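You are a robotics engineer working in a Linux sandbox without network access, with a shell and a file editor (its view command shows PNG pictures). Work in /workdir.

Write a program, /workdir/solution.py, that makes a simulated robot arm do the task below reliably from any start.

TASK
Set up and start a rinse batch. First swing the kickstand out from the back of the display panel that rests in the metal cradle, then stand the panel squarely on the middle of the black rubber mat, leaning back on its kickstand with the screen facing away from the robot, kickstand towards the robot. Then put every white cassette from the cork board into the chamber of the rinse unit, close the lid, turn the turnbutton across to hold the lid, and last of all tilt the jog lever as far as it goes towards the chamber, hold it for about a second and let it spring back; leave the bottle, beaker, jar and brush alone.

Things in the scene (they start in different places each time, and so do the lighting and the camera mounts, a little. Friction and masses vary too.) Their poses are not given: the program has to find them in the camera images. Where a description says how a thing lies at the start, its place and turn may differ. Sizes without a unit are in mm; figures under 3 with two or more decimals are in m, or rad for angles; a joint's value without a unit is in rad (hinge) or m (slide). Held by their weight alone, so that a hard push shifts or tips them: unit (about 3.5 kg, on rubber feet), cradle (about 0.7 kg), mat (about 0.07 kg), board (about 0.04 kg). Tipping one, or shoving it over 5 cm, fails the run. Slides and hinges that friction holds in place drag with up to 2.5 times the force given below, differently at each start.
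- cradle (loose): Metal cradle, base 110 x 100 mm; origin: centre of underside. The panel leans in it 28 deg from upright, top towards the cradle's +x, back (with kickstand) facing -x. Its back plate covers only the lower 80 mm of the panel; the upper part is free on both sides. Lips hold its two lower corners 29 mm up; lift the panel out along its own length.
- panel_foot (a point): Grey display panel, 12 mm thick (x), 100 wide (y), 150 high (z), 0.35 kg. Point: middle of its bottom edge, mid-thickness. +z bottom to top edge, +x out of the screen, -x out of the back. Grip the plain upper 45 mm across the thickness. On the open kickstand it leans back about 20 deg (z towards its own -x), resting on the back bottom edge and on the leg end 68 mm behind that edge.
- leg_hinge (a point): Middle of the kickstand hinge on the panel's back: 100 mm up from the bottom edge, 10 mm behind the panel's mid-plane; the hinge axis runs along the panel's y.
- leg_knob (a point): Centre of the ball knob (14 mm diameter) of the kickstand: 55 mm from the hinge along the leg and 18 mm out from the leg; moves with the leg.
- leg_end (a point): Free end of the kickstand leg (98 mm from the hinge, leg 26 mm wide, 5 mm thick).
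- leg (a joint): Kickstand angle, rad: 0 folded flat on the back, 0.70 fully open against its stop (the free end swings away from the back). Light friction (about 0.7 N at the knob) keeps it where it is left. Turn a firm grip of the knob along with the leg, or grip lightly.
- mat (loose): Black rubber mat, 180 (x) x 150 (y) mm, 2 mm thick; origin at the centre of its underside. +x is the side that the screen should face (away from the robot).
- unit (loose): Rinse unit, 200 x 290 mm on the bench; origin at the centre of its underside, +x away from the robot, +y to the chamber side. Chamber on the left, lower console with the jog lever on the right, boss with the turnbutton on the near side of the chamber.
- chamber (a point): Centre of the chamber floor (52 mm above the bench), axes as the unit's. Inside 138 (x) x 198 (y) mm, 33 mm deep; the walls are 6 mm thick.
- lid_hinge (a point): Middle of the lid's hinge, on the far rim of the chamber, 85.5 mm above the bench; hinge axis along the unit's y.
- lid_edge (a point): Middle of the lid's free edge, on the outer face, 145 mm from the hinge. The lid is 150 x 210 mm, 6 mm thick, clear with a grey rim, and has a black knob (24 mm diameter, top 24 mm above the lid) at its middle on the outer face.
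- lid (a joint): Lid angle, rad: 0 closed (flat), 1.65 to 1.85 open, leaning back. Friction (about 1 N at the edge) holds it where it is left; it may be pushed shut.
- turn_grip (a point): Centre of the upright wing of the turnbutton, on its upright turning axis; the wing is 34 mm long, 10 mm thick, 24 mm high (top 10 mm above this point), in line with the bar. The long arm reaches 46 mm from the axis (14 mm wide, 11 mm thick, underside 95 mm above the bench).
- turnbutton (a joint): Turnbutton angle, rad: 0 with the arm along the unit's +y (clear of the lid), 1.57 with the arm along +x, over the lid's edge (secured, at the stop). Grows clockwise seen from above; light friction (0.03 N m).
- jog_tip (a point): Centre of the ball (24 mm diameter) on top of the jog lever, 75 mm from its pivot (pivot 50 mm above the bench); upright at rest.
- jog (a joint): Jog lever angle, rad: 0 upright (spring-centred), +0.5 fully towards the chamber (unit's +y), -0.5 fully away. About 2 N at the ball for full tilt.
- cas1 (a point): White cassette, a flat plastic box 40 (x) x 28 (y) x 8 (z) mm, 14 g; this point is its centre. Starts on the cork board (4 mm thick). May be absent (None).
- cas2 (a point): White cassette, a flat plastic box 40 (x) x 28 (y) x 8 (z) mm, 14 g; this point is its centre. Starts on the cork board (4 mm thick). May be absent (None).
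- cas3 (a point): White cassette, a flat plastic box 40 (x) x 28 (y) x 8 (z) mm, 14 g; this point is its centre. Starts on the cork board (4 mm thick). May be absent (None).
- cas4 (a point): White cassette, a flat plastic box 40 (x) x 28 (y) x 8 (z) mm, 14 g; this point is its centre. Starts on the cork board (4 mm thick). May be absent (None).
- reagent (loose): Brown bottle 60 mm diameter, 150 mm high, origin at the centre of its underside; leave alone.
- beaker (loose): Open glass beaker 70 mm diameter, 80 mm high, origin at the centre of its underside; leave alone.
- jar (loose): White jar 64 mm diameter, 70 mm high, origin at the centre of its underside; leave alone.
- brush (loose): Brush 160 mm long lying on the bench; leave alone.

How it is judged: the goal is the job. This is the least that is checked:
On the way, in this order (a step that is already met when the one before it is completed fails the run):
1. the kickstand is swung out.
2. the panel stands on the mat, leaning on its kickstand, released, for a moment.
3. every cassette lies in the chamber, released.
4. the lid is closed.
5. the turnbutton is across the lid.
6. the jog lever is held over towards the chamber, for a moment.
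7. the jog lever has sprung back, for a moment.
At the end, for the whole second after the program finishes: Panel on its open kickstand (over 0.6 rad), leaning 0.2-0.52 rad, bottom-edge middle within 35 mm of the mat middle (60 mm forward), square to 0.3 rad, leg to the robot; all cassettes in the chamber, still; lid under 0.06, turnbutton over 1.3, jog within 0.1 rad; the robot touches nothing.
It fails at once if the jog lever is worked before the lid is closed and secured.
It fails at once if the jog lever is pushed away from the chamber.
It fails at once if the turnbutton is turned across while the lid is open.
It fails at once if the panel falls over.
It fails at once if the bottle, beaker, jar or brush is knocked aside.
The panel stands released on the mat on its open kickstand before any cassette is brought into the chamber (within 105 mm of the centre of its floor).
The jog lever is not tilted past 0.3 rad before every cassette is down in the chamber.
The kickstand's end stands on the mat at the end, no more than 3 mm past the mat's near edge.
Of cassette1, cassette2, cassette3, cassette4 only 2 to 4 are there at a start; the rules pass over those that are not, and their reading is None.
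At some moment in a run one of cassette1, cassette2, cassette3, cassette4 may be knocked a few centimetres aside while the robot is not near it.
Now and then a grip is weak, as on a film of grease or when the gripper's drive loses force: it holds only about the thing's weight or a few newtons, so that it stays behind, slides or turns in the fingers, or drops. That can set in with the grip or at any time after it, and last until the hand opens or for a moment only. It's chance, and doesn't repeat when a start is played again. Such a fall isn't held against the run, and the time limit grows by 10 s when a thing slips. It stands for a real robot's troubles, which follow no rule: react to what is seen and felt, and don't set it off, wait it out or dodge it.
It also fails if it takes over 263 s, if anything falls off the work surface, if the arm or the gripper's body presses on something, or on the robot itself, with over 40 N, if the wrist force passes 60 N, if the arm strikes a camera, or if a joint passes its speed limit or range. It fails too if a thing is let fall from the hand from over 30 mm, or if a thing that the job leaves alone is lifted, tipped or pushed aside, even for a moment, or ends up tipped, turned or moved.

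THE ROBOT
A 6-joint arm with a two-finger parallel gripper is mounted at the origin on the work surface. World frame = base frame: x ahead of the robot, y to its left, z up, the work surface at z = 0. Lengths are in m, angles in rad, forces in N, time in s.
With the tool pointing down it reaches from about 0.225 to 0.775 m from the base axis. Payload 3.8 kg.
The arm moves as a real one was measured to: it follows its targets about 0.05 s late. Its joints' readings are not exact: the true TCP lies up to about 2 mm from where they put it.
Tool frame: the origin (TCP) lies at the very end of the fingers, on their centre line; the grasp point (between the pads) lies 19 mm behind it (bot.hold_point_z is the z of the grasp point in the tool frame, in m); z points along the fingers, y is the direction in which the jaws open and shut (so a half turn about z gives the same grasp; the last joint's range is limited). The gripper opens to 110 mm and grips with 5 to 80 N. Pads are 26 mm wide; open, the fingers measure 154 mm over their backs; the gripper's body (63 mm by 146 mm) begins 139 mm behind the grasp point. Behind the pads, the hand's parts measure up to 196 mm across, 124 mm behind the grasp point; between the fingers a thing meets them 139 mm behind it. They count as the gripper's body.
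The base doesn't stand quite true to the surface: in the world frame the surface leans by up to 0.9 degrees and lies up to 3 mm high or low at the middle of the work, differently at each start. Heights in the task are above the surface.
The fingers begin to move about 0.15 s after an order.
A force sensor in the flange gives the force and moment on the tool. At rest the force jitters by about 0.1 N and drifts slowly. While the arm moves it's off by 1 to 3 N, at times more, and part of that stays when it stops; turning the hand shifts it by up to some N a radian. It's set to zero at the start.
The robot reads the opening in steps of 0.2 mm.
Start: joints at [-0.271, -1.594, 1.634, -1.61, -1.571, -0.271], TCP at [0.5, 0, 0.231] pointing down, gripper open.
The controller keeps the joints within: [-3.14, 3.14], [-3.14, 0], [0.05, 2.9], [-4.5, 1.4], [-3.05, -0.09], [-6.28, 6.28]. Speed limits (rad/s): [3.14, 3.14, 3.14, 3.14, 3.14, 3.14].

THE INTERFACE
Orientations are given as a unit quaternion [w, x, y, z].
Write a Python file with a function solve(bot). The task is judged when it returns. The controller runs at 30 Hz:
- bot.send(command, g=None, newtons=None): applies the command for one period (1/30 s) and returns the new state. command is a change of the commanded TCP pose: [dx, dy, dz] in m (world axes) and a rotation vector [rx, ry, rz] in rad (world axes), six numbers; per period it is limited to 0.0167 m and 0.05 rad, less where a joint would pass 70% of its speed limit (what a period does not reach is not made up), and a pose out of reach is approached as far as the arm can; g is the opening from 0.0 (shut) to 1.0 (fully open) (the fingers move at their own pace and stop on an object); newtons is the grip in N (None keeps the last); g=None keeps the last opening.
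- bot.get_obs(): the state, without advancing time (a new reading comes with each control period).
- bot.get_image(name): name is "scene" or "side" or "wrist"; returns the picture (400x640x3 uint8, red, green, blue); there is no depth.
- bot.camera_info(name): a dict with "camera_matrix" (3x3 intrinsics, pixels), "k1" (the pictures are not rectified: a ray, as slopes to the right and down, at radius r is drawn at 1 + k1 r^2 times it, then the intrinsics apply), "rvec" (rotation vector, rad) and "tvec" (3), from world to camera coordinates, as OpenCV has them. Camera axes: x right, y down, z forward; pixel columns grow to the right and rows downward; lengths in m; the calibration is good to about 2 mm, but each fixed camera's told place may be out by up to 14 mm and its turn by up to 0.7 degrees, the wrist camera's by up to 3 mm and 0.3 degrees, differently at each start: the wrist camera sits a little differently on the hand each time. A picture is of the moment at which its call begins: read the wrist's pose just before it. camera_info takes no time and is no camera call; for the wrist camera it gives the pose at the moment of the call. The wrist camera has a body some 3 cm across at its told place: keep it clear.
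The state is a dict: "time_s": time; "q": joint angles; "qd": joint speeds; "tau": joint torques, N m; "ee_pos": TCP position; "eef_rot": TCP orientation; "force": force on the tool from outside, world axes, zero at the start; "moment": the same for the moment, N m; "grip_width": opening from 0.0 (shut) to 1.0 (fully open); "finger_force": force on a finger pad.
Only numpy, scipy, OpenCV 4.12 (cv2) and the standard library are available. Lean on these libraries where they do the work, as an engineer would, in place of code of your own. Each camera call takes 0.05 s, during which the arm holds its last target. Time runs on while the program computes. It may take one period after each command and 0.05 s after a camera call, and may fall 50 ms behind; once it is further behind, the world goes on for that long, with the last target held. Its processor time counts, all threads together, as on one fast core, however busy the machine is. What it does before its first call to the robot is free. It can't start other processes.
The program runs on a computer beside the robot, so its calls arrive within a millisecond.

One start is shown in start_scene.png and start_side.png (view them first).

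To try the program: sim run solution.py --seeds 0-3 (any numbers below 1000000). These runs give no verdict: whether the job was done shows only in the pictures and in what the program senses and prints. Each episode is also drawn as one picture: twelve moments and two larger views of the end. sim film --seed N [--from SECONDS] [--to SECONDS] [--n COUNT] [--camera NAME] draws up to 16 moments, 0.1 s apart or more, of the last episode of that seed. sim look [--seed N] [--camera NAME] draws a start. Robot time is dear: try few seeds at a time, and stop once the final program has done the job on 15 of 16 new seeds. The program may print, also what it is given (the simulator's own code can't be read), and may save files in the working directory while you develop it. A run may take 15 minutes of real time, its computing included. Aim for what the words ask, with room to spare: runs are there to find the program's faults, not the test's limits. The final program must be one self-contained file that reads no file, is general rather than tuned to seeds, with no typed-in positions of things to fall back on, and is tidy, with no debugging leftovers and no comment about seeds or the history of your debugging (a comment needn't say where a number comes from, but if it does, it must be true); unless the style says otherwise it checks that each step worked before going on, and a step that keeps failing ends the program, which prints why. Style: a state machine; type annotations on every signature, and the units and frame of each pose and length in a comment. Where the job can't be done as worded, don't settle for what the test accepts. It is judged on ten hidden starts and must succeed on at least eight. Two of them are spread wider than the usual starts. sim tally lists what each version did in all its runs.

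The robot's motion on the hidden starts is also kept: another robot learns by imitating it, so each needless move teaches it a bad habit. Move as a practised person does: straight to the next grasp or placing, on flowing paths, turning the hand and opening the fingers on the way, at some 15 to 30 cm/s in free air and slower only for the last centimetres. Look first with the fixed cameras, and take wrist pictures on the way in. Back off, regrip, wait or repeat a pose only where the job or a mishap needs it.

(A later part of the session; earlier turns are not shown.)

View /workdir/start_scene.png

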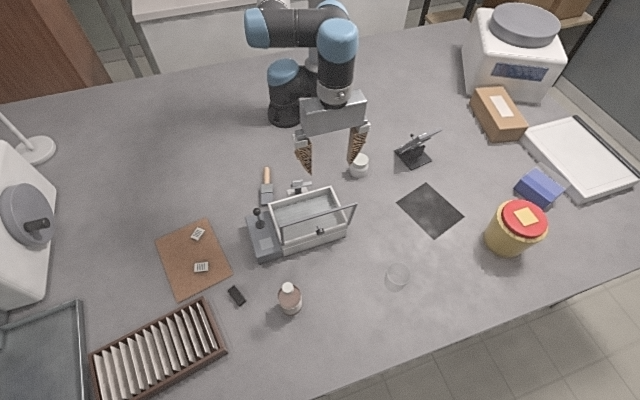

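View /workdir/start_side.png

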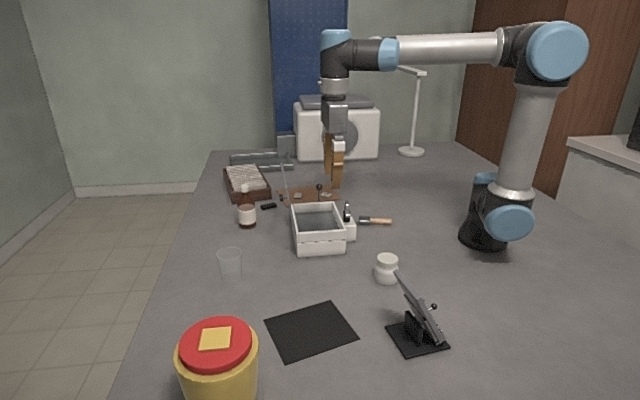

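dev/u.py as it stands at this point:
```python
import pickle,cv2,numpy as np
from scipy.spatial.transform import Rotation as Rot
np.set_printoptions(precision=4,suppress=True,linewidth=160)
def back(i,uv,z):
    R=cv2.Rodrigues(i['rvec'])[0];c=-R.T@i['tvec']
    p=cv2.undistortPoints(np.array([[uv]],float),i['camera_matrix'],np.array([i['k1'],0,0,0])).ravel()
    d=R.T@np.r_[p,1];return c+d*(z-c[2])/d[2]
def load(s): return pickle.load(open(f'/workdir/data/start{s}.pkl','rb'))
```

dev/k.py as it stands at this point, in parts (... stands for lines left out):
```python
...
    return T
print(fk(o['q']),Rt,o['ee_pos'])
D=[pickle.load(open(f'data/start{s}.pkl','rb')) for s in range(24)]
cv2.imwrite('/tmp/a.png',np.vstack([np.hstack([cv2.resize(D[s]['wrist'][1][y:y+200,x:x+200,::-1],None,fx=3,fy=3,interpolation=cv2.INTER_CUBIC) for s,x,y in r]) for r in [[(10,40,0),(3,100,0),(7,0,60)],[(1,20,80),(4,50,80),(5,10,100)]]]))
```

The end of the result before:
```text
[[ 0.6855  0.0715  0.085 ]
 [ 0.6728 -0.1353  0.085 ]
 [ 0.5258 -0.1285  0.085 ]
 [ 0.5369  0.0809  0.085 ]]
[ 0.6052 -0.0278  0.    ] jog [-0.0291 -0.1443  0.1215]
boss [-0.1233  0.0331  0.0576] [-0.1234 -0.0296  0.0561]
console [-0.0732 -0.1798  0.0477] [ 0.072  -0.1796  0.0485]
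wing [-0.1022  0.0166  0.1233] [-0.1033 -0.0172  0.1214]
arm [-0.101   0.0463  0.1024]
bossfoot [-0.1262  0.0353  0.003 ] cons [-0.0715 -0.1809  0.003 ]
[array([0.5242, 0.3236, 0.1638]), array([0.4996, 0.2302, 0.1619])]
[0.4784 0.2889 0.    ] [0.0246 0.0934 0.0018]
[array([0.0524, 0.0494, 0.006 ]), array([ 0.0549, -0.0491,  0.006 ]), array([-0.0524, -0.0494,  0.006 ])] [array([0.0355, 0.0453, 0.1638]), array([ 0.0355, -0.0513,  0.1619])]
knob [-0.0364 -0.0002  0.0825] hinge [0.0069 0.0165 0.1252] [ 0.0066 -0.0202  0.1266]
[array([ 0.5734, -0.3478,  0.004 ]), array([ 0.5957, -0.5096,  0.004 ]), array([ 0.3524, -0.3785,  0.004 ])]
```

```bash
cd /workdir; cat > dev/p1.py <<'E'
"""Set up and start a rinse batch: kickstand, panel, cassettes, lid, turnbutton, jog lever.

Units are m, rad, N and s; px marks pixels. Frames:
  world   the robot's base: x ahead, y left, z up.
  tool    origin at the fingertips (TCP), z along the fingers, y along the jaws' travel.
  thing   origin on the bench under the thing's middle (for the unit: under the chamber's
          middle), z along the bench's normal, x and y as in the task's description.
  panel   origin at the middle of its bottom edge, x out of the screen, z to the top edge.
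A Frame is a 4x4 transform, into the world unless its comment says otherwise. A Pose is the tool's
[x, y, z, yaw, pitch, roll] in the world (ZYX angles; all zero is pointing down as at the start).

Things are found by fitting edge models to the pictures. One Kalman filter holds their places, the
bench's plane and the errors of the camera mounts, so that every picture improves all of them.
"""
from __future__ import annotations

from dataclasses import dataclass, field
from enum import Enum, auto
from itertools import product
from typing import Any, Callable, Sequence

import cv2
import numpy as np
from scipy.ndimage import gaussian_filter1d, maximum_filter
from scipy.spatial.transform import Rotation

cv2.setNumThreads(1)

Array = np.ndarray
Frame = np.ndarray
Pose = np.ndarray
Vec = Sequence[float] | np.ndarray


class StepFailed(Exception):
    """A step did not have the intended result; the message says what was seen or felt."""


# ---------------------------------------------------------------- geometry

def frame(origin: Vec = (0, 0, 0), rotvec: Vec = (0, 0, 0)) -> Frame:
    """Transform from an origin (m) and a rotation vector (rad), both in the parent frame."""
    out = np.eye(4)
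    out[:3, :3] = cv2.Rodrigues(np.array(rotvec, float))[0]
    out[:3, 3] = origin
    return out


def apply(tf: Frame, points: Vec) -> Array:
    """Points (m) taken from the transform's own frame into its parent's."""
    return np.asarray(points, float) @ tf[:3, :3].T + tf[:3, 3]


def unit_vector(v: Array) -> Array:
    return v / np.maximum(np.linalg.norm(v, axis=-1, keepdims=True), 1e-12)


def wrap(angle: float, period: float) -> float:
    """The equivalent angle (rad) nearest to zero."""
    return (angle + period / 2) % period - period / 2


# ---------------------------------------------------------------- edge models

@dataclass
class Shape:
    """Edges, balls and sight-blocking boxes of a thing; m, in the thing's frame."""
    points: Array = field(default_factory=lambda: np.zeros((0, 3)))
    tangents: Array = field(default_factory=lambda: np.zeros((0, 3)))
    balls: list[tuple[Array, float]] = field(default_factory=list)  # centre, radius
    solids: list[Frame] = field(default_factory=list)  # each maps the cube [-1, 1]^3 onto a box

    def __add__(self, other: Shape) -> Shape:
        return Shape(np.vstack([self.points, other.points]),
                     np.vstack([self.tangents, other.tangents]),
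                     self.balls + other.balls, self.solids + other.solids)

    def moved(self, tf: Frame) -> Shape:
        return Shape(apply(tf, self.points), self.tangents @ tf[:3, :3].T,
                     [(apply(tf, c), r) for c, r in self.balls], [tf @ s for s in self.solids])


def line(a: Vec, b: Vec, pitch: float = 0.01) -> Shape:
    """Straight edge from a to b, sampled every `pitch` (all m)."""
    span = np.subtract(b, a)
    count = max(int(round(np.linalg.norm(span) / pitch)), 1)
    along = (np.arange(count)[:, None] + 0.5) / count
    return Shape(np.asarray(a) + along * span, np.tile(unit_vector(span), (count, 1)))


def rectangle(x: Vec, y: Vec, z: float, pitch: float = 0.01) -> Shape:
    """Level outline spanning the ranges x and y at height z (all m)."""
    corners = [(x[0], y[0], z), (x[1], y[0], z), (x[1], y[1], z), (x[0], y[1], z)]
    return sum((line(corners[i - 1], corners[i], pitch) for i in range(4)), Shape())


def solid(x: Vec, y: Vec, z: Vec) -> Shape:
    """Box (ranges in m) that hides what lies behind it; shrunk so as not to hide its own edges."""
    ranges = np.array([x, y, z], float)
    tf = np.diag([*(np.ptp(ranges, axis=1) / 2 - 0.0003), 1.0])
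    tf[:3, 3] = ranges.mean(axis=1)
    return Shape(solids=[tf])


def box(x: Vec, y: Vec, z: Vec, pitch: float = 0.01) -> Shape:
    """Solid box (ranges in m) with its twelve edges."""
    uprights = (line((a, b, z[0]), (a, b, z[1]), pitch) for a, b in product(x, y))
    return sum(uprights, solid(x, y, z) + rectangle(x, y, z[0], pitch) + rectangle(x, y, z[1], pitch))


def ball(centre: Vec, radius: float) -> Shape:
    return Shape(balls=[(np.array(centre, float), radius)])


def visible_edges(shape: Shape, eye: Array, others: Sequence[Frame]) -> tuple[Array, Array]:
    """Edge points and tangents in sight of `eye`, past its own and `others` solids; one frame, m."""
    points, tangents = [shape.points], [shape.tangents]
    around = np.linspace(0, 2 * np.pi, 20, endpoint=False)[:, None]
    for centre, radius in shape.balls:
        sight = unit_vector(centre - eye)
        u = unit_vector(np.cross(sight, (0.3, 1.0, 0.1)))
        v = np.cross(sight, u)
        points.append(centre + radius * (np.cos(around) * u + np.sin(around) * v))
        tangents.append(np.cos(around) * v - np.sin(around) * u)
    points, tangents = np.vstack(points), np.vstack(tangents)
    solids = [*shape.solids, *others]
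    if not solids:
        return points, tangents
    to_cube = np.linalg.inv(np.array(solids))
    start = to_cube[:, :3, :3] @ points.T + to_cube[:, :3, 3:]
    ray = to_cube[:, :3] @ np.append(eye, 1.0)[:, None] - start + 1e-12
    low, high = (-1 - start) / ray, (1 - start) / ray
    enter, leave = np.minimum(low, high).max(axis=1), np.maximum(low, high).min(axis=1)
    seen = ~((enter < leave) & (leave > 0) & (enter < 1)).any(axis=0)
    return points[seen], tangents[seen]

E
cat > dev/p2.py <<'E'

# ---------------------------------------------------------------- pictures

WIDTH, HEIGHT = 640, 400  # px


@dataclass
class View:
    """One picture with its lens distortion taken out."""
    camera: str
    image: Array  # RGB, float, scaled so that the bench is about 1
    matrix: Array  # intrinsics, px
    told: Frame  # the camera's told place in the world
    tool: Frame  # the tool in the world
    opening: float  # of the jaws, m
    free: Array  # False where the hand is in the way or the picture ends


def project(matrix: Array, points: Array) -> Array:
    """Pixels of points given in m in the camera's frame."""
    return points[:, :2] / np.maximum(points[:, 2:], 0.01) * matrix[0, 0] + matrix[:2, 2]


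def hand_hulls(opening: float) -> list[Array]:
    """Corners of convex bodies round each finger, its holder and the palm; m, tool frame."""
    hulls = [np.array(list(product((-0.034, 0.034), (-0.1, 0.1), (-0.157, -0.19))))]
    for side in (-1, 1):
        finger = [(0.0, 0.002), (0.004, 0.002), (0.023, -0.06), (0.03, -0.125), (0.0, -0.125)]
        holder = list(product((0.0, 0.048), (-0.118, -0.16)))
        for profile, half_width in ((finger, 0.015), (holder, 0.022)):
            hulls.append(np.array([(x, side * (opening / 2 + y), z)
                                   for x in (-half_width, half_width) for y, z in profile]))
    return hulls


UNDISTORT: dict[str, tuple[Array, Array]] = {}


def make_view(camera: str, info: dict[str, Any], picture: Array, obs: dict[str, Any]) -> View:
    matrix = np.asarray(info["camera_matrix"], float)
    if camera not in UNDISTORT:
        UNDISTORT[camera] = cv2.initUndistortRectifyMap(
            matrix, np.array([info["k1"], 0, 0, 0]), None, matrix, (WIDTH, HEIGHT), cv2.CV_16SC2)
    image = cv2.remap(picture, *UNDISTORT[camera], cv2.INTER_LINEAR, borderMode=cv2.BORDER_REPLICATE)
    bench_level = np.median(image[100:340:8, 120:520:8])
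    image = cv2.GaussianBlur(image.astype(np.float32) / np.float32(bench_level), (3, 3), 0.6)
    to_camera = frame(np.ravel(info["tvec"]), np.ravel(info["rvec"]))
    tool, opening = tool_frame(obs), obs["grip_width"] * MAX_OPENING
    free = np.zeros((HEIGHT, WIDTH), np.uint8)
    free[6:-6, 6:-6] = 1
    for hull in hand_hulls(opening):
        outline = cv2.convexHull(project(matrix, apply(to_camera @ tool, hull)).astype(np.int32))
        cv2.fillConvexPoly(free, outline, 0)
        cv2.polylines(free, [outline], True, 0, 9)
    return View(camera, image, matrix, np.linalg.inv(to_camera), tool, opening, free > 0)


def tool_frame(obs: dict[str, Any]) -> Frame:
    return frame(obs["ee_pos"], Rotation.from_quat(obs["eef_rot"], scalar_first=True).as_rotvec())


@dataclass
class Trace:
    """A shape's visible edge points in one view."""
    points: Array  # m, world
    in_camera: Array  # m, camera frame
    pixels: Array
    normals: Array  # unit vectors across the edge, in the picture


def edge_strength(view: View, trace: Trace, reach: int) -> Array:
    """Colour gradient across each edge point, at every px from -reach to reach along its normal."""
    steps = np.arange(-reach - 1, reach + 2)[None, :, None]
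    along = trace.normals[:, None, ::-1] * (1, -1)
    centre = trace.pixels[:, None] + steps * trace.normals[:, None]
    profile = sum(cv2.remap(view.image, (centre + k * along).astype(np.float32), None, cv2.INTER_LINEAR,
                            borderMode=cv2.BORDER_REPLICATE) for k in (-1.2, 0, 1.2)) / 3
    return np.linalg.norm(profile[:, 2:] - profile[:, :-2], axis=2) / (2 * np.sqrt(3))


FAINT_EDGE, CLEAR_EDGE = 0.015, 0.06  # gradients, in bench brightness per px


def best_shift(view: View, trace: Trace, reach: int) -> Array:
    """The shift (px) of the whole trace that lays it best on the picture's edges."""
    span = int(reach * 1.42) + 1
    strength = np.tanh(edge_strength(view, trace, span) / (2 * CLEAR_EDGE))
    shifts = np.array(list(product(range(-reach, reach + 1), repeat=2)))
    index = np.rint(trace.normals @ shifts.T).astype(int) + span
    return shifts[np.take_along_axis(strength, index, axis=1).sum(axis=0).argmax()]


def match_edges(view: View, trace: Trace, reach: int) -> tuple[Array, Array]:
    """Distance (px) along each normal to the nearest good edge, and a 0..1 trust in it."""
    strength = edge_strength(view, trace, reach + 1)
    left, mid, right = strength[:, :-2], strength[:, 1:-1], strength[:, 2:]
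    steps = np.arange(-reach, reach + 1)
    peaks = np.where((mid >= left) & (mid > right) & (mid > FAINT_EDGE), mid, 0.0)
    pick = np.arange(len(mid)), (np.sqrt(peaks) * np.exp(-(steps / reach) ** 2)).argmax(axis=1)
    bend = np.minimum(left[pick] - 2 * mid[pick] + right[pick], -1e-6)
    fraction = np.clip((left[pick] - right[pick]) / (2 * bend), -0.5, 0.5)
    return steps[pick[1]] + fraction, np.minimum(peaks[pick] / CLEAR_EDGE, 1.0)


# ---------------------------------------------------------------- the estimate of the scene

CAMERAS = ("wrist", "scene", "side")
THINGS = ("unit", "board", "mat", "cradle", "panel")
# State: each camera's shift (m) and turn (rad) in its own frame; the bench's height (m) at
# WORK_MIDDLE and its slopes along x and y; each thing's x, y (m) and yaw (rad) in the world.
SLOT = {name: slice(6 * i, 6 * i + 6) for i, name in enumerate(CAMERAS)}
SLOT |= {name: slice(18 + 3 * i, 21 + 3 * i) for i, name in enumerate(("bench", *THINGS))}
WORK_MIDDLE = np.array([0.5, 0.0])  # m, world
EDGE_SIGMA = 1.5  # px; generous, as neighbouring edge points err alike


class Scene:
    """Iterated extended Kalman filter over cameras, bench and things, fed with edge matches."""

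    def __init__(self) -> None:
        sigma = [0.002] * 3 + [0.003] * 3 + ([0.008] * 3 + [0.007] * 3) * 2 + [0.002, 0.008, 0.008]
        sigma += [0.02, 0.02, 0.15] * len(THINGS)
        self.state = np.zeros(len(sigma))
        self.covariance = np.diag(np.square(sigma))
        self.shapes: dict[str, Shape] = {}

    def copy(self) -> Scene:
        twin = Scene()
        twin.state, twin.covariance, twin.shapes = self.state.copy(), self.covariance.copy(), dict(self.shapes)
        return twin

    def on_bench(self, x: float, y: float, yaw: float = 0.0) -> Frame:
        """Frame on the bench at world x, y (m), turned by yaw (rad) about the bench's normal."""
        height, slope_x, slope_y = self.state[SLOT["bench"]]
        z = height + slope_x * (x - WORK_MIDDLE[0]) + slope_y * (y - WORK_MIDDLE[1])
        return frame((x, y, z), (slope_y, -slope_x, 0)) @ frame(rotvec=(0, 0, yaw))

    def place(self, name: str) -> Frame:
        return self.on_bench(*self.state[SLOT[name]])

    def yaw(self, name: str) -> float:
        return float(self.state[SLOT[name]][2])

    def eye(self, view: View) -> Frame:
        """The camera's corrected place in the world."""
        error = self.state[SLOT[view.camera]]
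        return view.told @ frame(error[:3], error[3:])

    def put(self, name: str, shape: Shape, place: Vec) -> None:
        """Enter a thing at a rough x, y (m) and yaw (rad) in the world."""
        self.shapes[name] = shape
        self.state[SLOT[name]] = place
        self.loosen(name, 0.01)

    def loosen(self, name: str, distance: float) -> None:
        """Allow for a thing having moved by about `distance` (m)."""
        self.covariance[SLOT[name], SLOT[name]] += np.diag(np.square([distance, distance, distance * 10]))

    def trace(self, view: View, name: str, shape: Shape | None = None) -> Trace:
        """Where the view should show a thing's edges; "hand" stands for the fingers."""
        eye = self.eye(view)
        if name == "hand":
            place, shape, others = view.tool, finger_edges(view.opening), []
        else:
            place, shape = self.place(name), shape or self.shapes[name]
            others = [np.linalg.solve(place, self.place(other)) @ s
                      for other, known in self.shapes.items() if other != name for s in known.solids]
        points, tangents = visible_edges(shape, np.linalg.solve(place, eye[:, 3])[:3], others)
        to_camera = np.linalg.solve(eye, place)
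        in_camera = apply(to_camera, points)
        pixels = project(view.matrix, in_camera)
        ahead = project(view.matrix, apply(to_camera, points + 0.001 * tangents))
        normals = unit_vector(ahead - pixels)[:, ::-1] * (1, -1)
        column, row = np.clip(pixels, 0, (WIDTH - 1, HEIGHT - 1)).astype(int).T
        keep = view.free[row, column] | (name == "hand")
        return Trace(apply(place, points[keep]), in_camera[keep], pixels[keep], normals[keep])

    def jacobian(self, view: View, name: str, trace: Trace) -> Array:
        """How far (px) each edge point moves along its normal per unit of each state entry."""
        p = trace.in_camera
        pull = np.column_stack([trace.normals, -(trace.normals * p[:, :2]).sum(axis=1) / p[:, 2]])
        pull *= view.matrix[0, 0] / p[:, 2:]
        out = np.zeros((len(p), len(self.state)))
        out[:, SLOT[view.camera]] = np.hstack([-pull, np.cross(pull, p)])
        if name != "hand":
            pull = pull @ self.eye(view)[:3, :3].T
            arm = trace.points - self.place(name)[:3, 3]
            out[:, SLOT[name]] = np.column_stack([pull[:, :2], np.cross(arm, pull)[:, 2]])
            slopes = pull[:, 2:] * (trace.points[:, :2] - WORK_MIDDLE) - pull[:, :2] * arm[:, 2:]
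            out[:, SLOT["bench"]] = np.column_stack([pull[:, 2], slopes])
        return out

    def fit(self, views: Sequence[View], names: Sequence[str], shift: int = 0,
            reaches: Sequence[int] = (4, 3, 2, 2)) -> None:
        """Update on the things' edges; they may lie `shift` px off, then `reaches` px, in turn."""
        prior, prior_information = self.state.copy(), np.linalg.inv(self.covariance)
        for reach in reaches:
            information, gradient = prior_information.copy(), prior_information @ (prior - self.state)
            for view, name in product(views, names):
                trace = self.trace(view, name)
                if len(trace.pixels) < 8:
                    continue
                offset = best_shift(view, trace, shift) if shift else np.zeros(2)
                trace.pixels += offset
                miss, trust = match_edges(view, trace, reach)
                weight = trust / (1 + (miss / (0.3 * reach)) ** 2) / EDGE_SIGMA ** 2
                jacobian = self.jacobian(view, name, trace)
                information += jacobian.T @ (jacobian * weight[:, None])
                gradient += jacobian.T @ (weight * (miss + trace.normals @ offset))
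            self.state += np.linalg.solve(information, gradient)
            shift = 0
        self.covariance = np.linalg.inv(information)

    def support(self, views: Sequence[View], name: str, shape: Shape | None = None) -> float:
        """Share (0..1) of the expected edge points that lie on an edge in the pictures."""
        hits = [np.zeros(5)]
        for view in views:
            trace = self.trace(view, name, shape)
            if len(trace.pixels):
                miss, trust = match_edges(view, trace, 2)
                hits.append(np.sqrt(trust) * np.exp(-(miss / 1.2) ** 2))
        return float(np.concatenate(hits).mean())

    def plan_view(self, view: View, grid: Frame, size: tuple[int, int]) -> tuple[Array, Array]:
        """The picture and its free mask on a plane; `grid` takes (column, row, 0) to the world."""
        homography = view.matrix @ np.linalg.solve(self.eye(view), grid)[:3, [0, 1, 3]]
        image = cv2.warpPerspective(view.image, homography, size, borderMode=cv2.BORDER_REPLICATE,
                                    flags=cv2.INTER_LINEAR | cv2.WARP_INVERSE_MAP)
        free = cv2.warpPerspective(view.free.view(np.uint8), homography, size,
                                   flags=cv2.INTER_NEAREST | cv2.WARP_INVERSE_MAP)
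        return image, free


# ---------------------------------------------------------------- searching the bench

SEARCH_CORNER, SEARCH_CELL, SEARCH_SIZE = (0.05, -0.78), 0.004, (220, 390)  # m in the world; m; cells
DIRECTIONS = 12


def edge_maps(scene: Scene, views: Sequence[View], height: float) -> Array:
    """Edge evidence on the plane `height` (m) above the bench, one map for each edge direction."""
    grid = scene.on_bench(*SEARCH_CORNER) @ frame((0, 0, height)) @ np.diag([SEARCH_CELL] * 3 + [1])
    maps = np.zeros((DIRECTIONS, *SEARCH_SIZE[::-1]), np.float32)
    for view in views:
        image, free = scene.plan_view(view, grid, SEARCH_SIZE)
        blue = np.ascontiguousarray(image[..., 2])
        dx, dy = (cv2.Sobel(blue, cv2.CV_32F, *order, scale=1 / 8) * free for order in ((1, 0), (0, 1)))
        for i, angle in enumerate(np.arange(DIRECTIONS) * np.pi / DIRECTIONS):
            c, s = float(np.cos(angle)), float(np.sin(angle))
            across = np.abs(c * dy - s * dx) - 1.5 * np.abs(c * dx + s * dy)
            maps[i] += np.clip(across / (1.5 * CLEAR_EDGE), 0, 1)
    return np.array([cv2.GaussianBlur(m, (5, 5), 0.9) for m in maps])


def candidates(scene: Scene, views: Sequence[View], outline: Shape, max_yaw: float) -> list[Array]:
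    """Likely places (world x, y in m, yaw in rad) of a thing with level edges, best first."""
    heights = outline.points[:, 2]
    maps = {h: edge_maps(scene, views, h) for h in set(heights)}
    margin = int(np.linalg.norm(outline.points[:, :2], axis=1).max() / SEARCH_CELL) + 1
    columns, rows = np.subtract(SEARCH_SIZE, 2 * margin)
    yaws = np.arange(-max_yaw, max_yaw, 0.06)
    score = np.zeros((len(yaws), rows, columns), np.float32)
    for plane, yaw in zip(score, yaws):
        turned = outline.moved(frame(rotvec=(0, 0, yaw)))
        cells = np.rint(turned.points[:, :2] / SEARCH_CELL).astype(int) + margin
        angles = np.arctan2(turned.tangents[:, 1], turned.tangents[:, 0])
        directions = np.rint(angles * DIRECTIONS / np.pi).astype(int) % DIRECTIONS
        for (column, row), direction, height in zip(cells, directions, heights):
            plane += maps[height][direction, row:row + rows, column:column + columns]
    best = score.max(axis=0)
    peaks = np.argwhere(best == maximum_filter(best, 7))
    peaks = peaks[np.argsort(-best[tuple(peaks.T)])[:4]]
    return [np.array([*(SEARCH_CORNER + (peak[::-1] + margin) * SEARCH_CELL),
                      yaws[score[:, peak[0], peak[1]].argmax()]]) for peak in peaks]


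def locate(scene: Scene, views: Sequence[View], name: str, shape: Shape, outline: Shape,
           max_yaw: float, shift: int) -> Scene:
    """The scene with one more thing, found by its outline and fitted by its whole shape."""
    best_support, best = 0.0, scene
    for place in candidates(scene, views, outline, max_yaw):
        trial = scene.copy()
        trial.put(name, shape, place)
        trial.fit(views, [name], shift)
        support = trial.support(views, name)
        DBG(name, place, trial.state[SLOT[name]], support)
        if support > best_support:
            best_support, best = support, trial
        if support > 0.6:
            break
    if best_support < 0.35:
        raise StepFailed(f"the {name} was not found in the pictures")
    return best

E
cat > dev/shp.py <<'E'
MAX_OPENING=.11
def DBG(*a): pass
P=dict(cy=-.185,cz=.05,cx=.075,bx=-.125,by=.032,bz=.06,z0=.003,jx=-.03,jy=-.145,tx=-.102,wz=.126,
 basez=.006,fx=-.03,fz=.03,lean=.4887,kx=-.028,kz=.045,Bx=.11,By=.08,
 f0x=.013,f1x=.013,f0y=0.,f1y=0.,ftz=0.,fb0=.003,fb1=.018,fw0=.013,fw1=.013)
def finger_edges(opening):
    out=Shape()
    for s in (-1,1):
        h=opening/2
        out+=line((P['f0x'],s*(h+P['f0y']),-.005),(P['f1x'],s*(h+P['f1y']),-.1),.006)
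        out+=line((-.01,s*h,P['ftz']),(.01,s*h,P['ftz']),.003)
        out+=line((-P['fw0'],s*(h+P['fb0']),-.005),(-P['fw1'],s*(h+P['fb1']),-.045),.003)
    return out
def unit_shape():
    x,y=(-.075,.075),(-.105,.105);xi,yi=(-.069,.069),(-.099,.099);z=(P['z0'],.085)
    s=rectangle(x,y,.085)+rectangle(xi,yi,.085)+rectangle(xi,yi,.052)+solid(x,y,(P['z0'],.052))
    s+=solid((-.075,-.069),y,z)+solid((.069,.075),y,z)+solid(x,(-.105,-.099),z)+solid(x,(.099,.105),z)
    for a,b in product(x,y): s+=line((a,b,z[0]),(a,b,z[1]))
    s+=rectangle(x,y,P['z0'])
    s+=box((-P['cx'],P['cx']),(P['cy'],-.105),(P['z0'],P['cz']))+box((P['bx'],-.075),(-P['by'],P['by']),(P['z0'],P['bz']))
    s+=ball((P['jx'],P['jy'],.125),.012)
    s+=box((P['tx']-.005,P['tx']+.005),(-.017,.017),(.106,P['wz']),.005)
    return s
def cradle_shape():
    p=box((-.006,.006),(-.05,.05),(0,.15),.007)+ball((P['kx'],0,P['kz']),.007)
    p+=line((-.0125,-.013,.005),(-.0125,-.013,.095))+line((-.0125,.013,.005),(-.0125,.013,.095))
    return p.moved(frame((P['fx'],0,P['fz']),(0,P['lean'],0)))+rectangle((-.055,.055),(-.05,.05),P['basez'])+solid((-.055,.055),(-.05,.05),(0,P['basez']))
def cradle_outline():
    f=frame((P['fx'],0,P['fz']),(0,P['lean'],0));t=apply(f,(0,0,.15));h=apply(f,(-.01,0,.1))
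    return rectangle((-.055,.055),(-.05,.05),.004,.012)+line(t+(0,-.05,0),t+(0,.05,0),.007)+line(h+(0,-.018,0),h+(0,.018,0),.007)
def mat_shape(): return rectangle((-.09,.09),(-.075,.075),.002)
def board_shape(): return rectangle((-P['Bx'],P['Bx']),(-P['By'],P['By']),.004)
def survey(views):
    sc=Scene();sc.fit(views[:1],['hand'],5)
    sc=locate(sc,views,'unit',unit_shape(),rectangle((-.075,.075),(-.105,.105),.085,.015)+rectangle((-.069,.069),(-.099,.099),.085,.015),.8,10)
    sc=locate(sc,views,'board',board_shape(),board_shape(),1.57,4)
    sc=locate(sc,views,'mat',mat_shape(),mat_shape(),1.2,4)
    sc=locate(sc,views,'cradle',cradle_shape(),cradle_outline(),1.3,3)
    return sc
E
cd dev; cat p1.py p2.py shp.py > lib.py; cat >> u.py <<'E'
def draw(sc,v,names,k=2):
    im=cv2.resize(np.clip(v.image[...,::-1]*130,0,255).astype('u1'),None,fx=k,fy=k,interpolation=cv2.INTER_CUBIC)
    im[cv2.resize((~v.free).astype('u1'),None,fx=k,fy=k)>0,0]=200
    for n in names:
        for p in sc.trace(v,n).pixels: cv2.circle(im,tuple(np.rint((p+.5)*k-.5).astype(int)),1,(0,255,0),-1)
    return im
E
cat > t1.py <<'E'
from u import *
import lib,time
from lib import *
lib.DBG=lambda *a:print('  ',*a)
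for s in range(24):
    d=load(s);t=time.process_time();V=[make_view(n,*d[n],d['obs']) for n in CAMERAS]
    try: sc=survey(V)
    except StepFailed as e: print(s,e);continue
    print(s,round(time.process_time()-t,2),sc.state[:6],sc.state[18:21])
    if s==5: cv2.imwrite('/tmp/a.png',np.vstack([draw(sc,V[0],[*sc.shapes,'hand']),draw(sc,V[1],sc.shapes)]))
E
OMP_NUM_THREADS=1 python3 t1.py
```

View /tmp/a.png

```text
   unit [ 0.558  0.036 -0.08 ] [ 0.559   0.0343 -0.0977] 0.5415350119071846
   unit [ 0.57   0.108 -0.14 ] [ 0.5711  0.105  -0.1382] 0.33746575217911334
   unit [ 0.554 -0.044 -0.08 ] [ 0.5534 -0.0506 -0.0869] 0.34824848989890295
   unit [ 0.582  0.24  -0.08 ] [ 0.5785  0.238  -0.0869] 0.26608896475744065
   board [0.554 0.024 1.49 ] [0.5574 0.0227 1.4702] 0.6046752260430226
   mat [0.514 0.504 0.   ] [ 0.5186  0.4999 -0.0394] 0.7200553671368468
   cradle [0.514 0.36  0.38 ] [0.5171 0.355  0.386 ] 0.5931226147036974
   cradle [ 0.494  0.056 -0.16 ] [ 0.4956  0.0561 -0.1838] 0.3690775837751856
   cradle [ 0.502  0.096 -0.28 ] [ 0.5029  0.088  -0.3133] 0.2989463049771677
   cradle [ 0.518 -0.032 -0.1  ] [ 0.5128 -0.0334 -0.0841] 0.3014855288449029
0 0.96 [-0.0005 -0.0021  0.0002 -0.0002 -0.0001 -0.0011] [0.0001 0.002  0.0098]
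   unit [ 0.534 -0.004  0.1  ] [ 0.5292 -0.0006  0.1041] 0.673198664770024
   board [ 0.522 -0.008 -1.45 ] [ 0.522 -0.008 -1.45 ] 0.06001330628835872
   board [ 0.526 -0.072 -1.57 ] [ 0.5237 -0.0749 -1.6028] 0.40061834701787513
   board [0.514 0.46  0.17 ] [0.5137 0.4608 0.1629] 0.43394085653377984
   board [0.486 0.044 0.11 ] [0.4989 0.0276 0.0674] 0.4117085354633512
   mat [0.494 0.46  0.18 ] [0.492  0.4604 0.1665] 0.8120069272083652
   cradle [0.526 0.248 0.56 ] [0.5214 0.2473 0.525 ] 0.5133387172075008
   cradle [0.486 0.028 0.08 ] [0.4826 0.0218 0.0323] 0.3456001088548599
   cradle [ 0.498 -0.072  0.14 ] [ 0.5012 -0.0727  0.1506] 0.3464451772052145
   cradle [0.486 0.012 0.08 ] [0.4918 0.0108 0.1165] 0.4536350903860241
1 0.78 [ 0.0021 -0.0018 -0.0003 -0.0006  0.0007  0.0002] [-0.0003 -0.0079 -0.0032]
   unit [ 0.606 -0.056 -0.08 ] [ 0.6042 -0.0703 -0.0998] 0.6856104036075511
   board [ 0.606 -0.072  1.49 ] [ 0.598  -0.0724  1.4649] 0.6810636431602167
   mat [0.342 0.268 0.   ] [0.3417 0.2651 0.0072] 0.9491629153656759
   cradle [ 0.562  0.172 -0.4  ] [ 0.5598  0.1703 -0.4182] 0.6145504839088332
2 0.56 [-0.0011 -0.0017 -0.0002  0.0018  0.0009 -0.0023] [-0.0019  0.0025  0.0052]
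   unit [ 0.55  -0.084 -0.02 ] [ 0.5466 -0.0805  0.0077] 0.6657989296815324
   board [ 0.542 -0.08   1.55 ] [ 0.5419 -0.0818  1.5861] 0.804602820574193
   mat [0.506 0.288 0.18 ] [0.5066 0.2904 0.1581] 0.9007003005184495
   cradle [0.686 0.132 0.02 ] [0.6896 0.1299 0.0041] 0.6191170720017583
3 0.59 [-0.0002 -0.0007  0.0008  0.0006  0.0013 -0.0013] [-0.0023  0.0031 -0.0053]
   unit [ 0.602  0.    -0.08 ] [ 0.6063 -0.0012 -0.0999] 0.6152474541444958
   board [0.61  0.004 1.49 ] [0.6031 0.0186 1.4604] 0.6269628918338762
   mat [0.494 0.388 0.12 ] [0.4932 0.3902 0.1373] 0.8842773853297538
   cradle [0.51  0.208 0.38 ] [0.5109 0.206  0.3788] 0.600386081517429
4 0.59 [-0.0004  0.0008  0.0005 -0.0003 -0.0003 -0.0002] [-0.0006 -0.0046  0.0024]
   unit [ 0.606 -0.028 -0.02 ] [ 0.6038 -0.0264 -0.0476] 0.644943625940213
   board [ 0.606 -0.036 -1.57 ] [ 0.594  -0.0359 -1.5926] 0.3753995499145739
   board [ 0.582  0.016 -0.07 ] [ 0.5815  0.0102 -0.1075] 0.3537430766876295
   board [ 0.602 -0.104  1.49 ] [ 0.5925 -0.101   1.5258] 0.6724873935199142
   mat [0.662 0.208 0.06 ] [0.665  0.2063 0.0408] 0.8352494834329979
   cradle [ 0.474  0.288 -0.22 ] [ 0.4769  0.2859 -0.2394] 0.5649297733809379
   cradle [ 0.63 -0.1   0.02] [ 0.6379 -0.1015  0.0353] 0.248927374360618
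   cradle [ 0.542 -0.012  0.02 ] [ 0.538  -0.0108  0.0193] 0.3992848404910532
   cradle [ 0.542 -0.048  0.02 ] [ 0.5363 -0.042   0.037 ] 0.4303425337586394
5 0.72 [-0.0008  0.0018 -0.0011 -0.0007  0.0009 -0.0034] [-0.0015  0.0002  0.0085]
   unit [ 0.582  0.052 -0.02 ] [ 0.582   0.0511 -0.0334] 0.6015431338438296
   board [0.634 0.264 0.29 ] [0.6346 0.2607 0.2905] 0.5176599061443812
   board [0.578 0.068 1.49 ] [0.5781 0.0806 1.5179] 0.5126101919653168
   board [0.578 0.052 1.55 ] [0.5773 0.065  1.5316] 0.4305171909431562
   board [0.674 0.276 0.29 ] [0.6745 0.2723 0.2875] 0.5218792571323085
   mat [0.654 0.272 0.3  ] [0.6531 0.2721 0.2875] 0.8547400772115393
   cradle [ 0.462  0.304 -0.04 ] [ 0.4647  0.3019 -0.0304] 0.6267683477957089
6 0.72 [-0.0011 -0.0003  0.0026  0.0018 -0.0012 -0.0006] [ 0.0007 -0.0046  0.0025]
   unit [ 0.59   0.044 -0.08 ] [ 0.5887  0.0431 -0.0669] 0.6466066925392757
   board [0.586 0.04  1.49 ] [0.5845 0.0326 1.4932] 0.7160742243442019
   mat [0.322 0.304 0.06 ] [0.3218 0.3054 0.0609] 0.9244347299426817
   cradle [0.558 0.284 0.68 ] [0.5594 0.2827 0.6922] 0.5841118699336564
   cradle [ 0.55  -0.016 -0.1  ] [ 0.5457 -0.0176 -0.0558] 0.311323783495365
   cradle [ 0.522 -0.012 -0.1  ] [ 0.5225 -0.0056 -0.1215] 0.3235408024577447
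   cradle [ 0.794 -0.444 -1.3  ] [ 0.7923 -0.4511 -1.3357] 0.47734936251166976
7 0.66 [ 0.0004 -0.001   0.0018  0.0005 -0.0001 -0.0002] [-0.      0.0045  0.0013]
   unit [ 0.53  -0.092  0.1  ] [ 0.5207 -0.0895  0.0871] 0.5914377359968358
   unit [ 0.786 -0.488  0.16 ] [ 0.7805 -0.5027  0.1633] 0.4177022699749298
   unit [ 0.586  0.176 -0.02 ] [ 0.5897  0.1729 -0.0224] 0.15518180468493625
   unit [ 0.558 -0.296 -0.02 ] [ 0.5596 -0.2977 -0.0369] 0.27945796185348026
   board [0.574 0.268 0.05 ] [0.5715 0.2698 0.0451] 0.45186339712928625
   board [0.614 0.268 0.05 ] [0.6145 0.2712 0.0459] 0.4387869783679416
   board [ 0.514 -0.088 -1.51 ] [ 0.5148 -0.0888 -1.5055] 0.6124348156359801
   mat [0.594 0.264 0.06 ] [0.593  0.2678 0.0503] 0.931580028954648
   cradle [0.398 0.308 0.5  ] [0.3975 0.3086 0.4625] 0.6381479040183536
8 0.78 [ 0.0004 -0.0012 -0.0006  0.0006 -0.0005  0.0012] [-0.0004 -0.0053 -0.0032]
   unit [ 0.618 -0.016  0.1  ] [ 0.6162 -0.0217  0.0706] 0.6243568486982484
   board [ 0.606 -0.008 -1.51 ] [ 0.6111 -0.0083 -1.5085] 0.5708026123081572
   board [ 0.61  -0.044 -1.51 ] [ 0.6131 -0.0375 -1.5083] 0.5418460426397912
   board [ 0.602  0.276 -0.01 ] [ 0.601   0.2776 -0.025 ] 0.48933270555414093
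   board [ 0.642  0.28  -0.01 ] [ 0.6441  0.2767 -0.026 ] 0.48963521578833236
   mat [ 0.622  0.272 -0.06 ] [ 0.6222  0.2745 -0.028 ] 0.8355097048815422
   cradle [ 0.402  0.276 -0.04 ] [ 0.4045  0.2715 -0.0467] 0.5697925083168811
   cradle [ 0.542  0.152 -0.1  ] [ 0.5434  0.1527 -0.0659] 0.15918345467969247
   cradle [ 0.638 -0.104  0.08 ] [ 0.6424 -0.1082  0.0678] 0.2264144659593132
   cradle [ 0.634 -0.068  0.08 ] [ 0.6386 -0.0714  0.1034] 0.16864964503755672
9 0.83 [-0.0009 -0.0005 -0.0002 -0.0009 -0.0012 -0.0031] [-0.0007 -0.0059 -0.0049]
   unit [ 0.558  0.008 -0.08 ] [ 0.5536 -0.0021 -0.0875] 0.6368370935342984
   board [ 0.55  -0.012  1.49 ] [ 0.5476 -0.0153  1.4945] 0.5345630541154122
   board [ 0.542 -0.076  1.49 ] [ 0.5423 -0.0749  1.5192] 0.6945731056160668
   mat [0.454 0.308 0.06 ] [0.4526 0.3074 0.0844] 0.8359400241371011
   cradle [0.662 0.22  0.32 ] [0.6661 0.2164 0.2807] 0.4949511949334259
   cradle [ 0.522 -0.072 -0.1  ] [ 0.5167 -0.0725 -0.0528] 0.35617709145577475
   cradle [ 0.494  0.06  -0.1  ] [ 0.497   0.0551 -0.0263] 0.26908965633466864
   cradle [0.49  0.016 0.02 ] [0.4908 0.0153 0.0231] 0.3815561512010618
10 0.7 [ 0.0027 -0.0016 -0.0009 -0.0001 -0.0031 -0.0005] [-0.0001 -0.0072 -0.0065]
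   unit [ 0.594 -0.048 -0.08 ] [ 0.591  -0.0484 -0.0959] 0.572499002586397
   unit [0.53  0.092 0.16 ] [0.5293 0.0898 0.1611] 0.21592142757158045
   unit [ 0.594 -0.252  0.28 ] [ 0.5878 -0.2595  0.2804] 0.2117255651192883
   unit [ 0.682 -0.052 -0.02 ] [ 0.6697 -0.0537 -0.0336] 0.23458805646008538
   board [ 0.59  -0.044  1.43 ] [ 0.5853 -0.0405  1.4168] 0.4104826518031207
   board [0.482 0.164 0.17 ] [0.4805 0.167  0.1546] 0.48512709882644683
   board [ 0.394 -0.352  0.29 ] [ 0.3945 -0.3497  0.2659] 0.5601783358763456
   board [0.522 0.168 0.17 ] [0.5242 0.162  0.1563] 0.4488881981335276
   mat [0.502 0.164 0.18 ] [0.5011 0.1648 0.1576] 0.8555245546251445
   cradle [ 0.374  0.38  -0.28 ] [ 0.3762  0.3788 -0.244 ] 0.5951243041000691
   cradle [ 0.538  0.192 -1.3  ] [ 0.5362  0.202  -1.4053] 0.2845041933419614
   cradle [ 0.618 -0.132 -0.04 ] [ 0.6205 -0.1333 -0.0304] 0.32630203246177597
   cradle [0.47  0.136 0.14 ] [0.4646 0.1347 0.1093] 0.15670597749299411
11 0.93 [-0.001  -0.0018 -0.0006  0.0005 -0.0023 -0.001 ] [-0.0014 -0.0038 -0.0104]
   unit [ 0.606 -0.064 -0.08 ] [ 0.6017 -0.0595 -0.0814] 0.6526125463945759
   board [ 0.598 -0.056  1.49 ] [ 0.6024 -0.0666  1.4846] 0.6678078276631647
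   mat [ 0.61  -0.024 -0.12 ] [ 0.5958 -0.0313 -0.0978] 0.4476801195510373
   mat [ 0.594 -0.02  -0.06 ] [ 0.5956 -0.0311 -0.0954] 0.44434331560848156
   mat [0.35  0.276 0.18 ] [0.3462 0.2824 0.1603] 0.8144136309641319
   cradle [0.558 0.344 0.44 ] [0.5567 0.3434 0.4661] 0.6228734848950052
12 0.62 [-0.0005  0.0005  0.0023  0.0009  0.0013 -0.0023] [ 0.      0.0028 -0.0064]
   unit [ 0.55  -0.132 -0.08 ] [ 0.5476 -0.1301 -0.0628] 0.6512796034863091
   board [ 0.542 -0.136  1.49 ] [ 0.5451 -0.1171  1.522 ] 0.5288831461322916
   board [ 0.542 -0.172  1.49 ] [ 0.5433 -0.1688  1.5211] 0.7173437012989825
   mat [0.462 0.48  0.3  ] [0.4654 0.4813 0.2713] 0.928189041366137
   cradle [ 0.678  0.164 -0.28 ] [ 0.6774  0.1657 -0.3092] 0.6141352174630801
13 0.56 [-0.0019 -0.0002  0.0017 -0.0001 -0.001  -0.0017] [-0.0011 -0.0109 -0.0016]
   unit [0.574 0.032 0.1  ] [0.5691 0.0249 0.085 ] 0.6545616820300606
   board [ 0.554  0.04  -1.51 ] [ 0.5607  0.0317 -1.4441] 0.5431093167383998
   board [0.614 0.268 1.55 ] [0.613  0.2664 1.5463] 0.48937653940467585
   board [ 0.626  0.304 -0.01 ] [ 0.6258  0.3055 -0.0243] 0.4098013366960864
   board [ 0.582  0.304 -0.01 ] [ 0.5836  0.3063 -0.0247] 0.3982930945666787
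   mat [ 0.606  0.304 -0.06 ] [ 0.6044  0.3028 -0.0238] 0.9097661097468683
   cradle [0.53  0.468 0.08 ] [0.5322 0.4684 0.0812] 0.5901256127858668
   cradle [ 0.53  -0.048  0.08 ] [ 0.5233 -0.0431  0.1717] 0.3270989026027491
   cradle [ 0.614  0.176 -0.04 ] [ 0.6136  0.1789 -0.0389] 0.25523385387102254
   cradle [ 0.53 -0.02  0.08] [ 0.5183 -0.0198  0.0989] 0.42312650195570095
14 0.78 [-0.001  -0.0016  0.0007  0.0003 -0.0007 -0.0013] [-0.0012  0.0046 -0.0049]
   unit [ 0.574 -0.068 -0.08 ] [ 0.572  -0.0721 -0.0935] 0.6123743122617363
   board [ 0.566 -0.068  1.49 ] [ 0.5676 -0.0707  1.4567] 0.4734939095956986
   board [0.494 0.22  0.29 ] [0.4957 0.2151 0.2842] 0.49470520954100583
   board [0.534 0.232 0.29 ] [0.5358 0.2269 0.2854] 0.3827825333599013
   board [ 0.562 -0.148  1.49 ] [ 0.5601 -0.1479  1.501 ] 0.5257063333614123
   mat [0.514 0.224 0.3  ] [0.5134 0.2263 0.2836] 0.899594704508882
   cradle [0.414 0.472 0.2  ] [0.4156 0.4734 0.2102] 0.5891001396275748
   cradle [ 0.55   0.236 -1.24 ] [ 0.5539  0.2355 -1.2223] 0.1413243376451164
   cradle [ 0.754 -0.448 -1.3  ] [ 0.7618 -0.4529 -1.3382] 0.4135303253017551
   cradle [ 0.778 -0.444 -1.3  ] [ 0.7766 -0.4532 -1.3166] 0.4526251090176139
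15 0.76 [ 0.0018 -0.0007  0.0014  0.0001  0.0014 -0.0009] [-0.0014  0.0033  0.004 ]
   unit [ 0.566 -0.128 -0.08 ] [ 0.5603 -0.1257 -0.0628] 0.567142992544279
   unit [ 0.79  -0.484  0.22 ] [ 0.79   -0.4915  0.2046] 0.48080659799787306
   unit [ 0.778 -0.436  0.22 ] [ 0.7753 -0.4248  0.2193] 0.4147894930000822
   unit [ 0.582 -0.328 -0.02 ] [ 0.5928 -0.3331 -0.0199] 0.31878624716057424
   board [0.466 0.308 0.23 ] [0.4657 0.3111 0.2252] 0.3864476870091244
   board [0.506 0.316 0.23 ] [0.5087 0.3209 0.2231] 0.3769313023102994
   board [ 0.546 -0.124  1.55 ] [ 0.5419 -0.1315  1.5307] 0.6234206007643602
   mat [0.486 0.312 0.24 ] [0.4866 0.3144 0.2226] 0.9043811565683083
   cradle [ 0.674  0.14  -0.16 ] [ 0.671   0.143  -0.1308] 0.6300422398403599
16 0.73 [ 0.0003 -0.0015  0.0022  0.0009 -0.0015 -0.0032] [-0.0001 -0.0021 -0.0041]
   unit [ 0.582  0.024 -0.02 ] [ 0.5806  0.0243 -0.0362] 0.69928727824331
   board [0.578 0.012 1.55 ] [0.5752 0.0121 1.5417] 0.6751433702985749
   mat [0.646 0.272 0.18 ] [0.6469 0.2691 0.1899] 0.887401663765468
   cradle [ 0.418  0.296 -0.04 ] [ 0.4178  0.2978 -0.0694] 0.5573311458991251
   cradle [ 0.598 -0.044  0.02 ] [ 0.5979 -0.0485  0.0152] 0.20576459368153024
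   cradle [ 0.602  0.008 -0.04 ] [ 0.6029  0.0101 -0.0426] 0.23432577586057532
   cradle [ 0.602 -0.02  -0.04 ] [ 0.6031 -0.0206 -0.0234] 0.200896513264538
17 0.68 [ 0.0003  0.001   0.0011 -0.0001  0.001  -0.0032] [ 0.0007 -0.0005  0.0058]
   unit [ 0.586  0.02  -0.08 ] [ 0.5883  0.0148 -0.1014] 0.6306024145699346
   board [0.586 0.024 1.43 ] [0.5821 0.0067 1.4282] 0.5310408663212459
   board [0.462 0.22  0.23 ] [0.4607 0.2193 0.2393] 0.4979066414665644
   board [0.502 0.232 0.23 ] [0.5019 0.2296 0.2382] 0.41554280246556696
   board [ 0.574 -0.128  1.49 ] [ 0.571  -0.1232  1.4997] 0.2794430559246062
   mat [0.482 0.22  0.24 ] [0.4809 0.2203 0.2412] 0.8527817461721323
   cradle [0.47  0.364 0.38 ] [0.4693 0.3646 0.379 ] 0.6214106695566397
18 0.69 [-0.0005 -0.0013  0.0019 -0.0007 -0.0005 -0.0025] [0.0005 0.0115 0.0021]
   unit [ 0.542  0.012 -0.08 ] [ 0.536   0.0104 -0.1034] 0.6617468005505726
   board [0.534 0.032 1.49 ] [0.5391 0.0306 1.4612] 0.5843136317239177
   board [0.49  0.212 0.11 ] [0.4889 0.2104 0.1246] 0.5309346652561732
   board [0.494 0.036 1.49 ] [0.4915 0.0359 1.4606] 0.452595163912149
   board [ 0.514 -0.132  1.49 ] [ 0.5163 -0.1344  1.5284] 0.3460379354914579
   mat [0.51 0.22 0.12] [0.5082 0.2188 0.1205] 0.8647301609582867
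   cradle [0.458 0.472 0.08 ] [0.4581 0.4752 0.058 ] 0.6495690070470659
19 0.66 [ 0.0005 -0.001  -0.0003 -0.0002  0.0014 -0.0023] [-0.0004  0.004   0.0015]
   unit [ 0.59   0.032 -0.02 ] [ 0.5807  0.034  -0.0012] 0.6583505839899885
   board [ 0.578  0.048 -1.57 ] [ 0.576   0.042  -1.5771] 0.6983853112288203
   mat [0.65  0.276 0.06 ] [0.6488 0.2748 0.0552] 0.8609350424874097
   cradle [0.466 0.32  0.14 ] [0.467  0.3187 0.1224] 0.5437434822499286
   cradle [0.502 0.22  0.02 ] [0.495  0.2157 0.0016] 0.20127561785973178
   cradle [ 0.602 -0.032  0.08 ] [ 0.6039 -0.0342  0.1031] 0.20344996771564847
   cradle [ 0.598 -0.004  0.02 ] [ 0.5963 -0.0094  0.0305] 0.2382975424811301
20 0.71 [-0.     -0.      0.0023  0.0003 -0.0009  0.0014] [-0.0007  0.0044 -0.0074]
   unit [ 0.57  -0.084 -0.08 ] [ 0.5731 -0.0875 -0.0976] 0.7308005262410772
   board [ 0.57 -0.1   1.49] [ 0.5687 -0.0871  1.4649] 0.7374683530301691
   mat [0.63  0.184 0.18 ] [0.6276 0.1848 0.2155] 0.8051731188514887
   cradle [0.398 0.416 0.32 ] [0.3988 0.414  0.3161] 0.7056047480488876
21 0.57 [-0.0002  0.0004  0.0012  0.0006 -0.0016 -0.0012] [-0.0002 -0.0042 -0.0126]
   unit [0.534 0.076 0.04 ] [0.5344 0.0776 0.0347] 0.6769275722823975
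   board [ 0.526  0.076 -1.57 ] [ 0.5296  0.074  -1.5347] 0.8408907813127383
   mat [ 0.638  0.288 -0.06 ] [ 0.636   0.2887 -0.03  ] 0.7544682307973755
   cradle [0.426 0.368 0.08 ] [0.4249 0.3707 0.0718] 0.6059099625034184
22 0.56 [-0.0008 -0.0012 -0.0004  0.0005  0.0005 -0.0005] [-0.0023 -0.0069 -0.0079]
   unit [ 0.606  0.052 -0.08 ] [ 0.604   0.0519 -0.0936] 0.6189075079557468
   board [0.598 0.064 1.49 ] [0.5852 0.0587 1.4981] 0.377051819325978
   board [ 0.59  -0.092  1.49 ] [ 0.5876 -0.0918  1.489 ] 0.325838924045993
   board [0.562 0.072 1.49 ] [0.5629 0.0816 1.4794] 0.4724023504811361
   board [ 0.75  -0.512 -1.39 ] [ 0.7547 -0.5183 -1.3694] 0.6148751915332182
   mat [0.37  0.404 0.06 ] [0.3686 0.4066 0.0858] 0.7940696078917788
   cradle [0.506 0.28  0.2  ] [0.5101 0.2796 0.1879] 0.6178335025233554
23 0.76 [-0.0014 -0.0017  0.002   0.0011  0.0021 -0.0015] [-0.0007  0.0041  0.0023]
```

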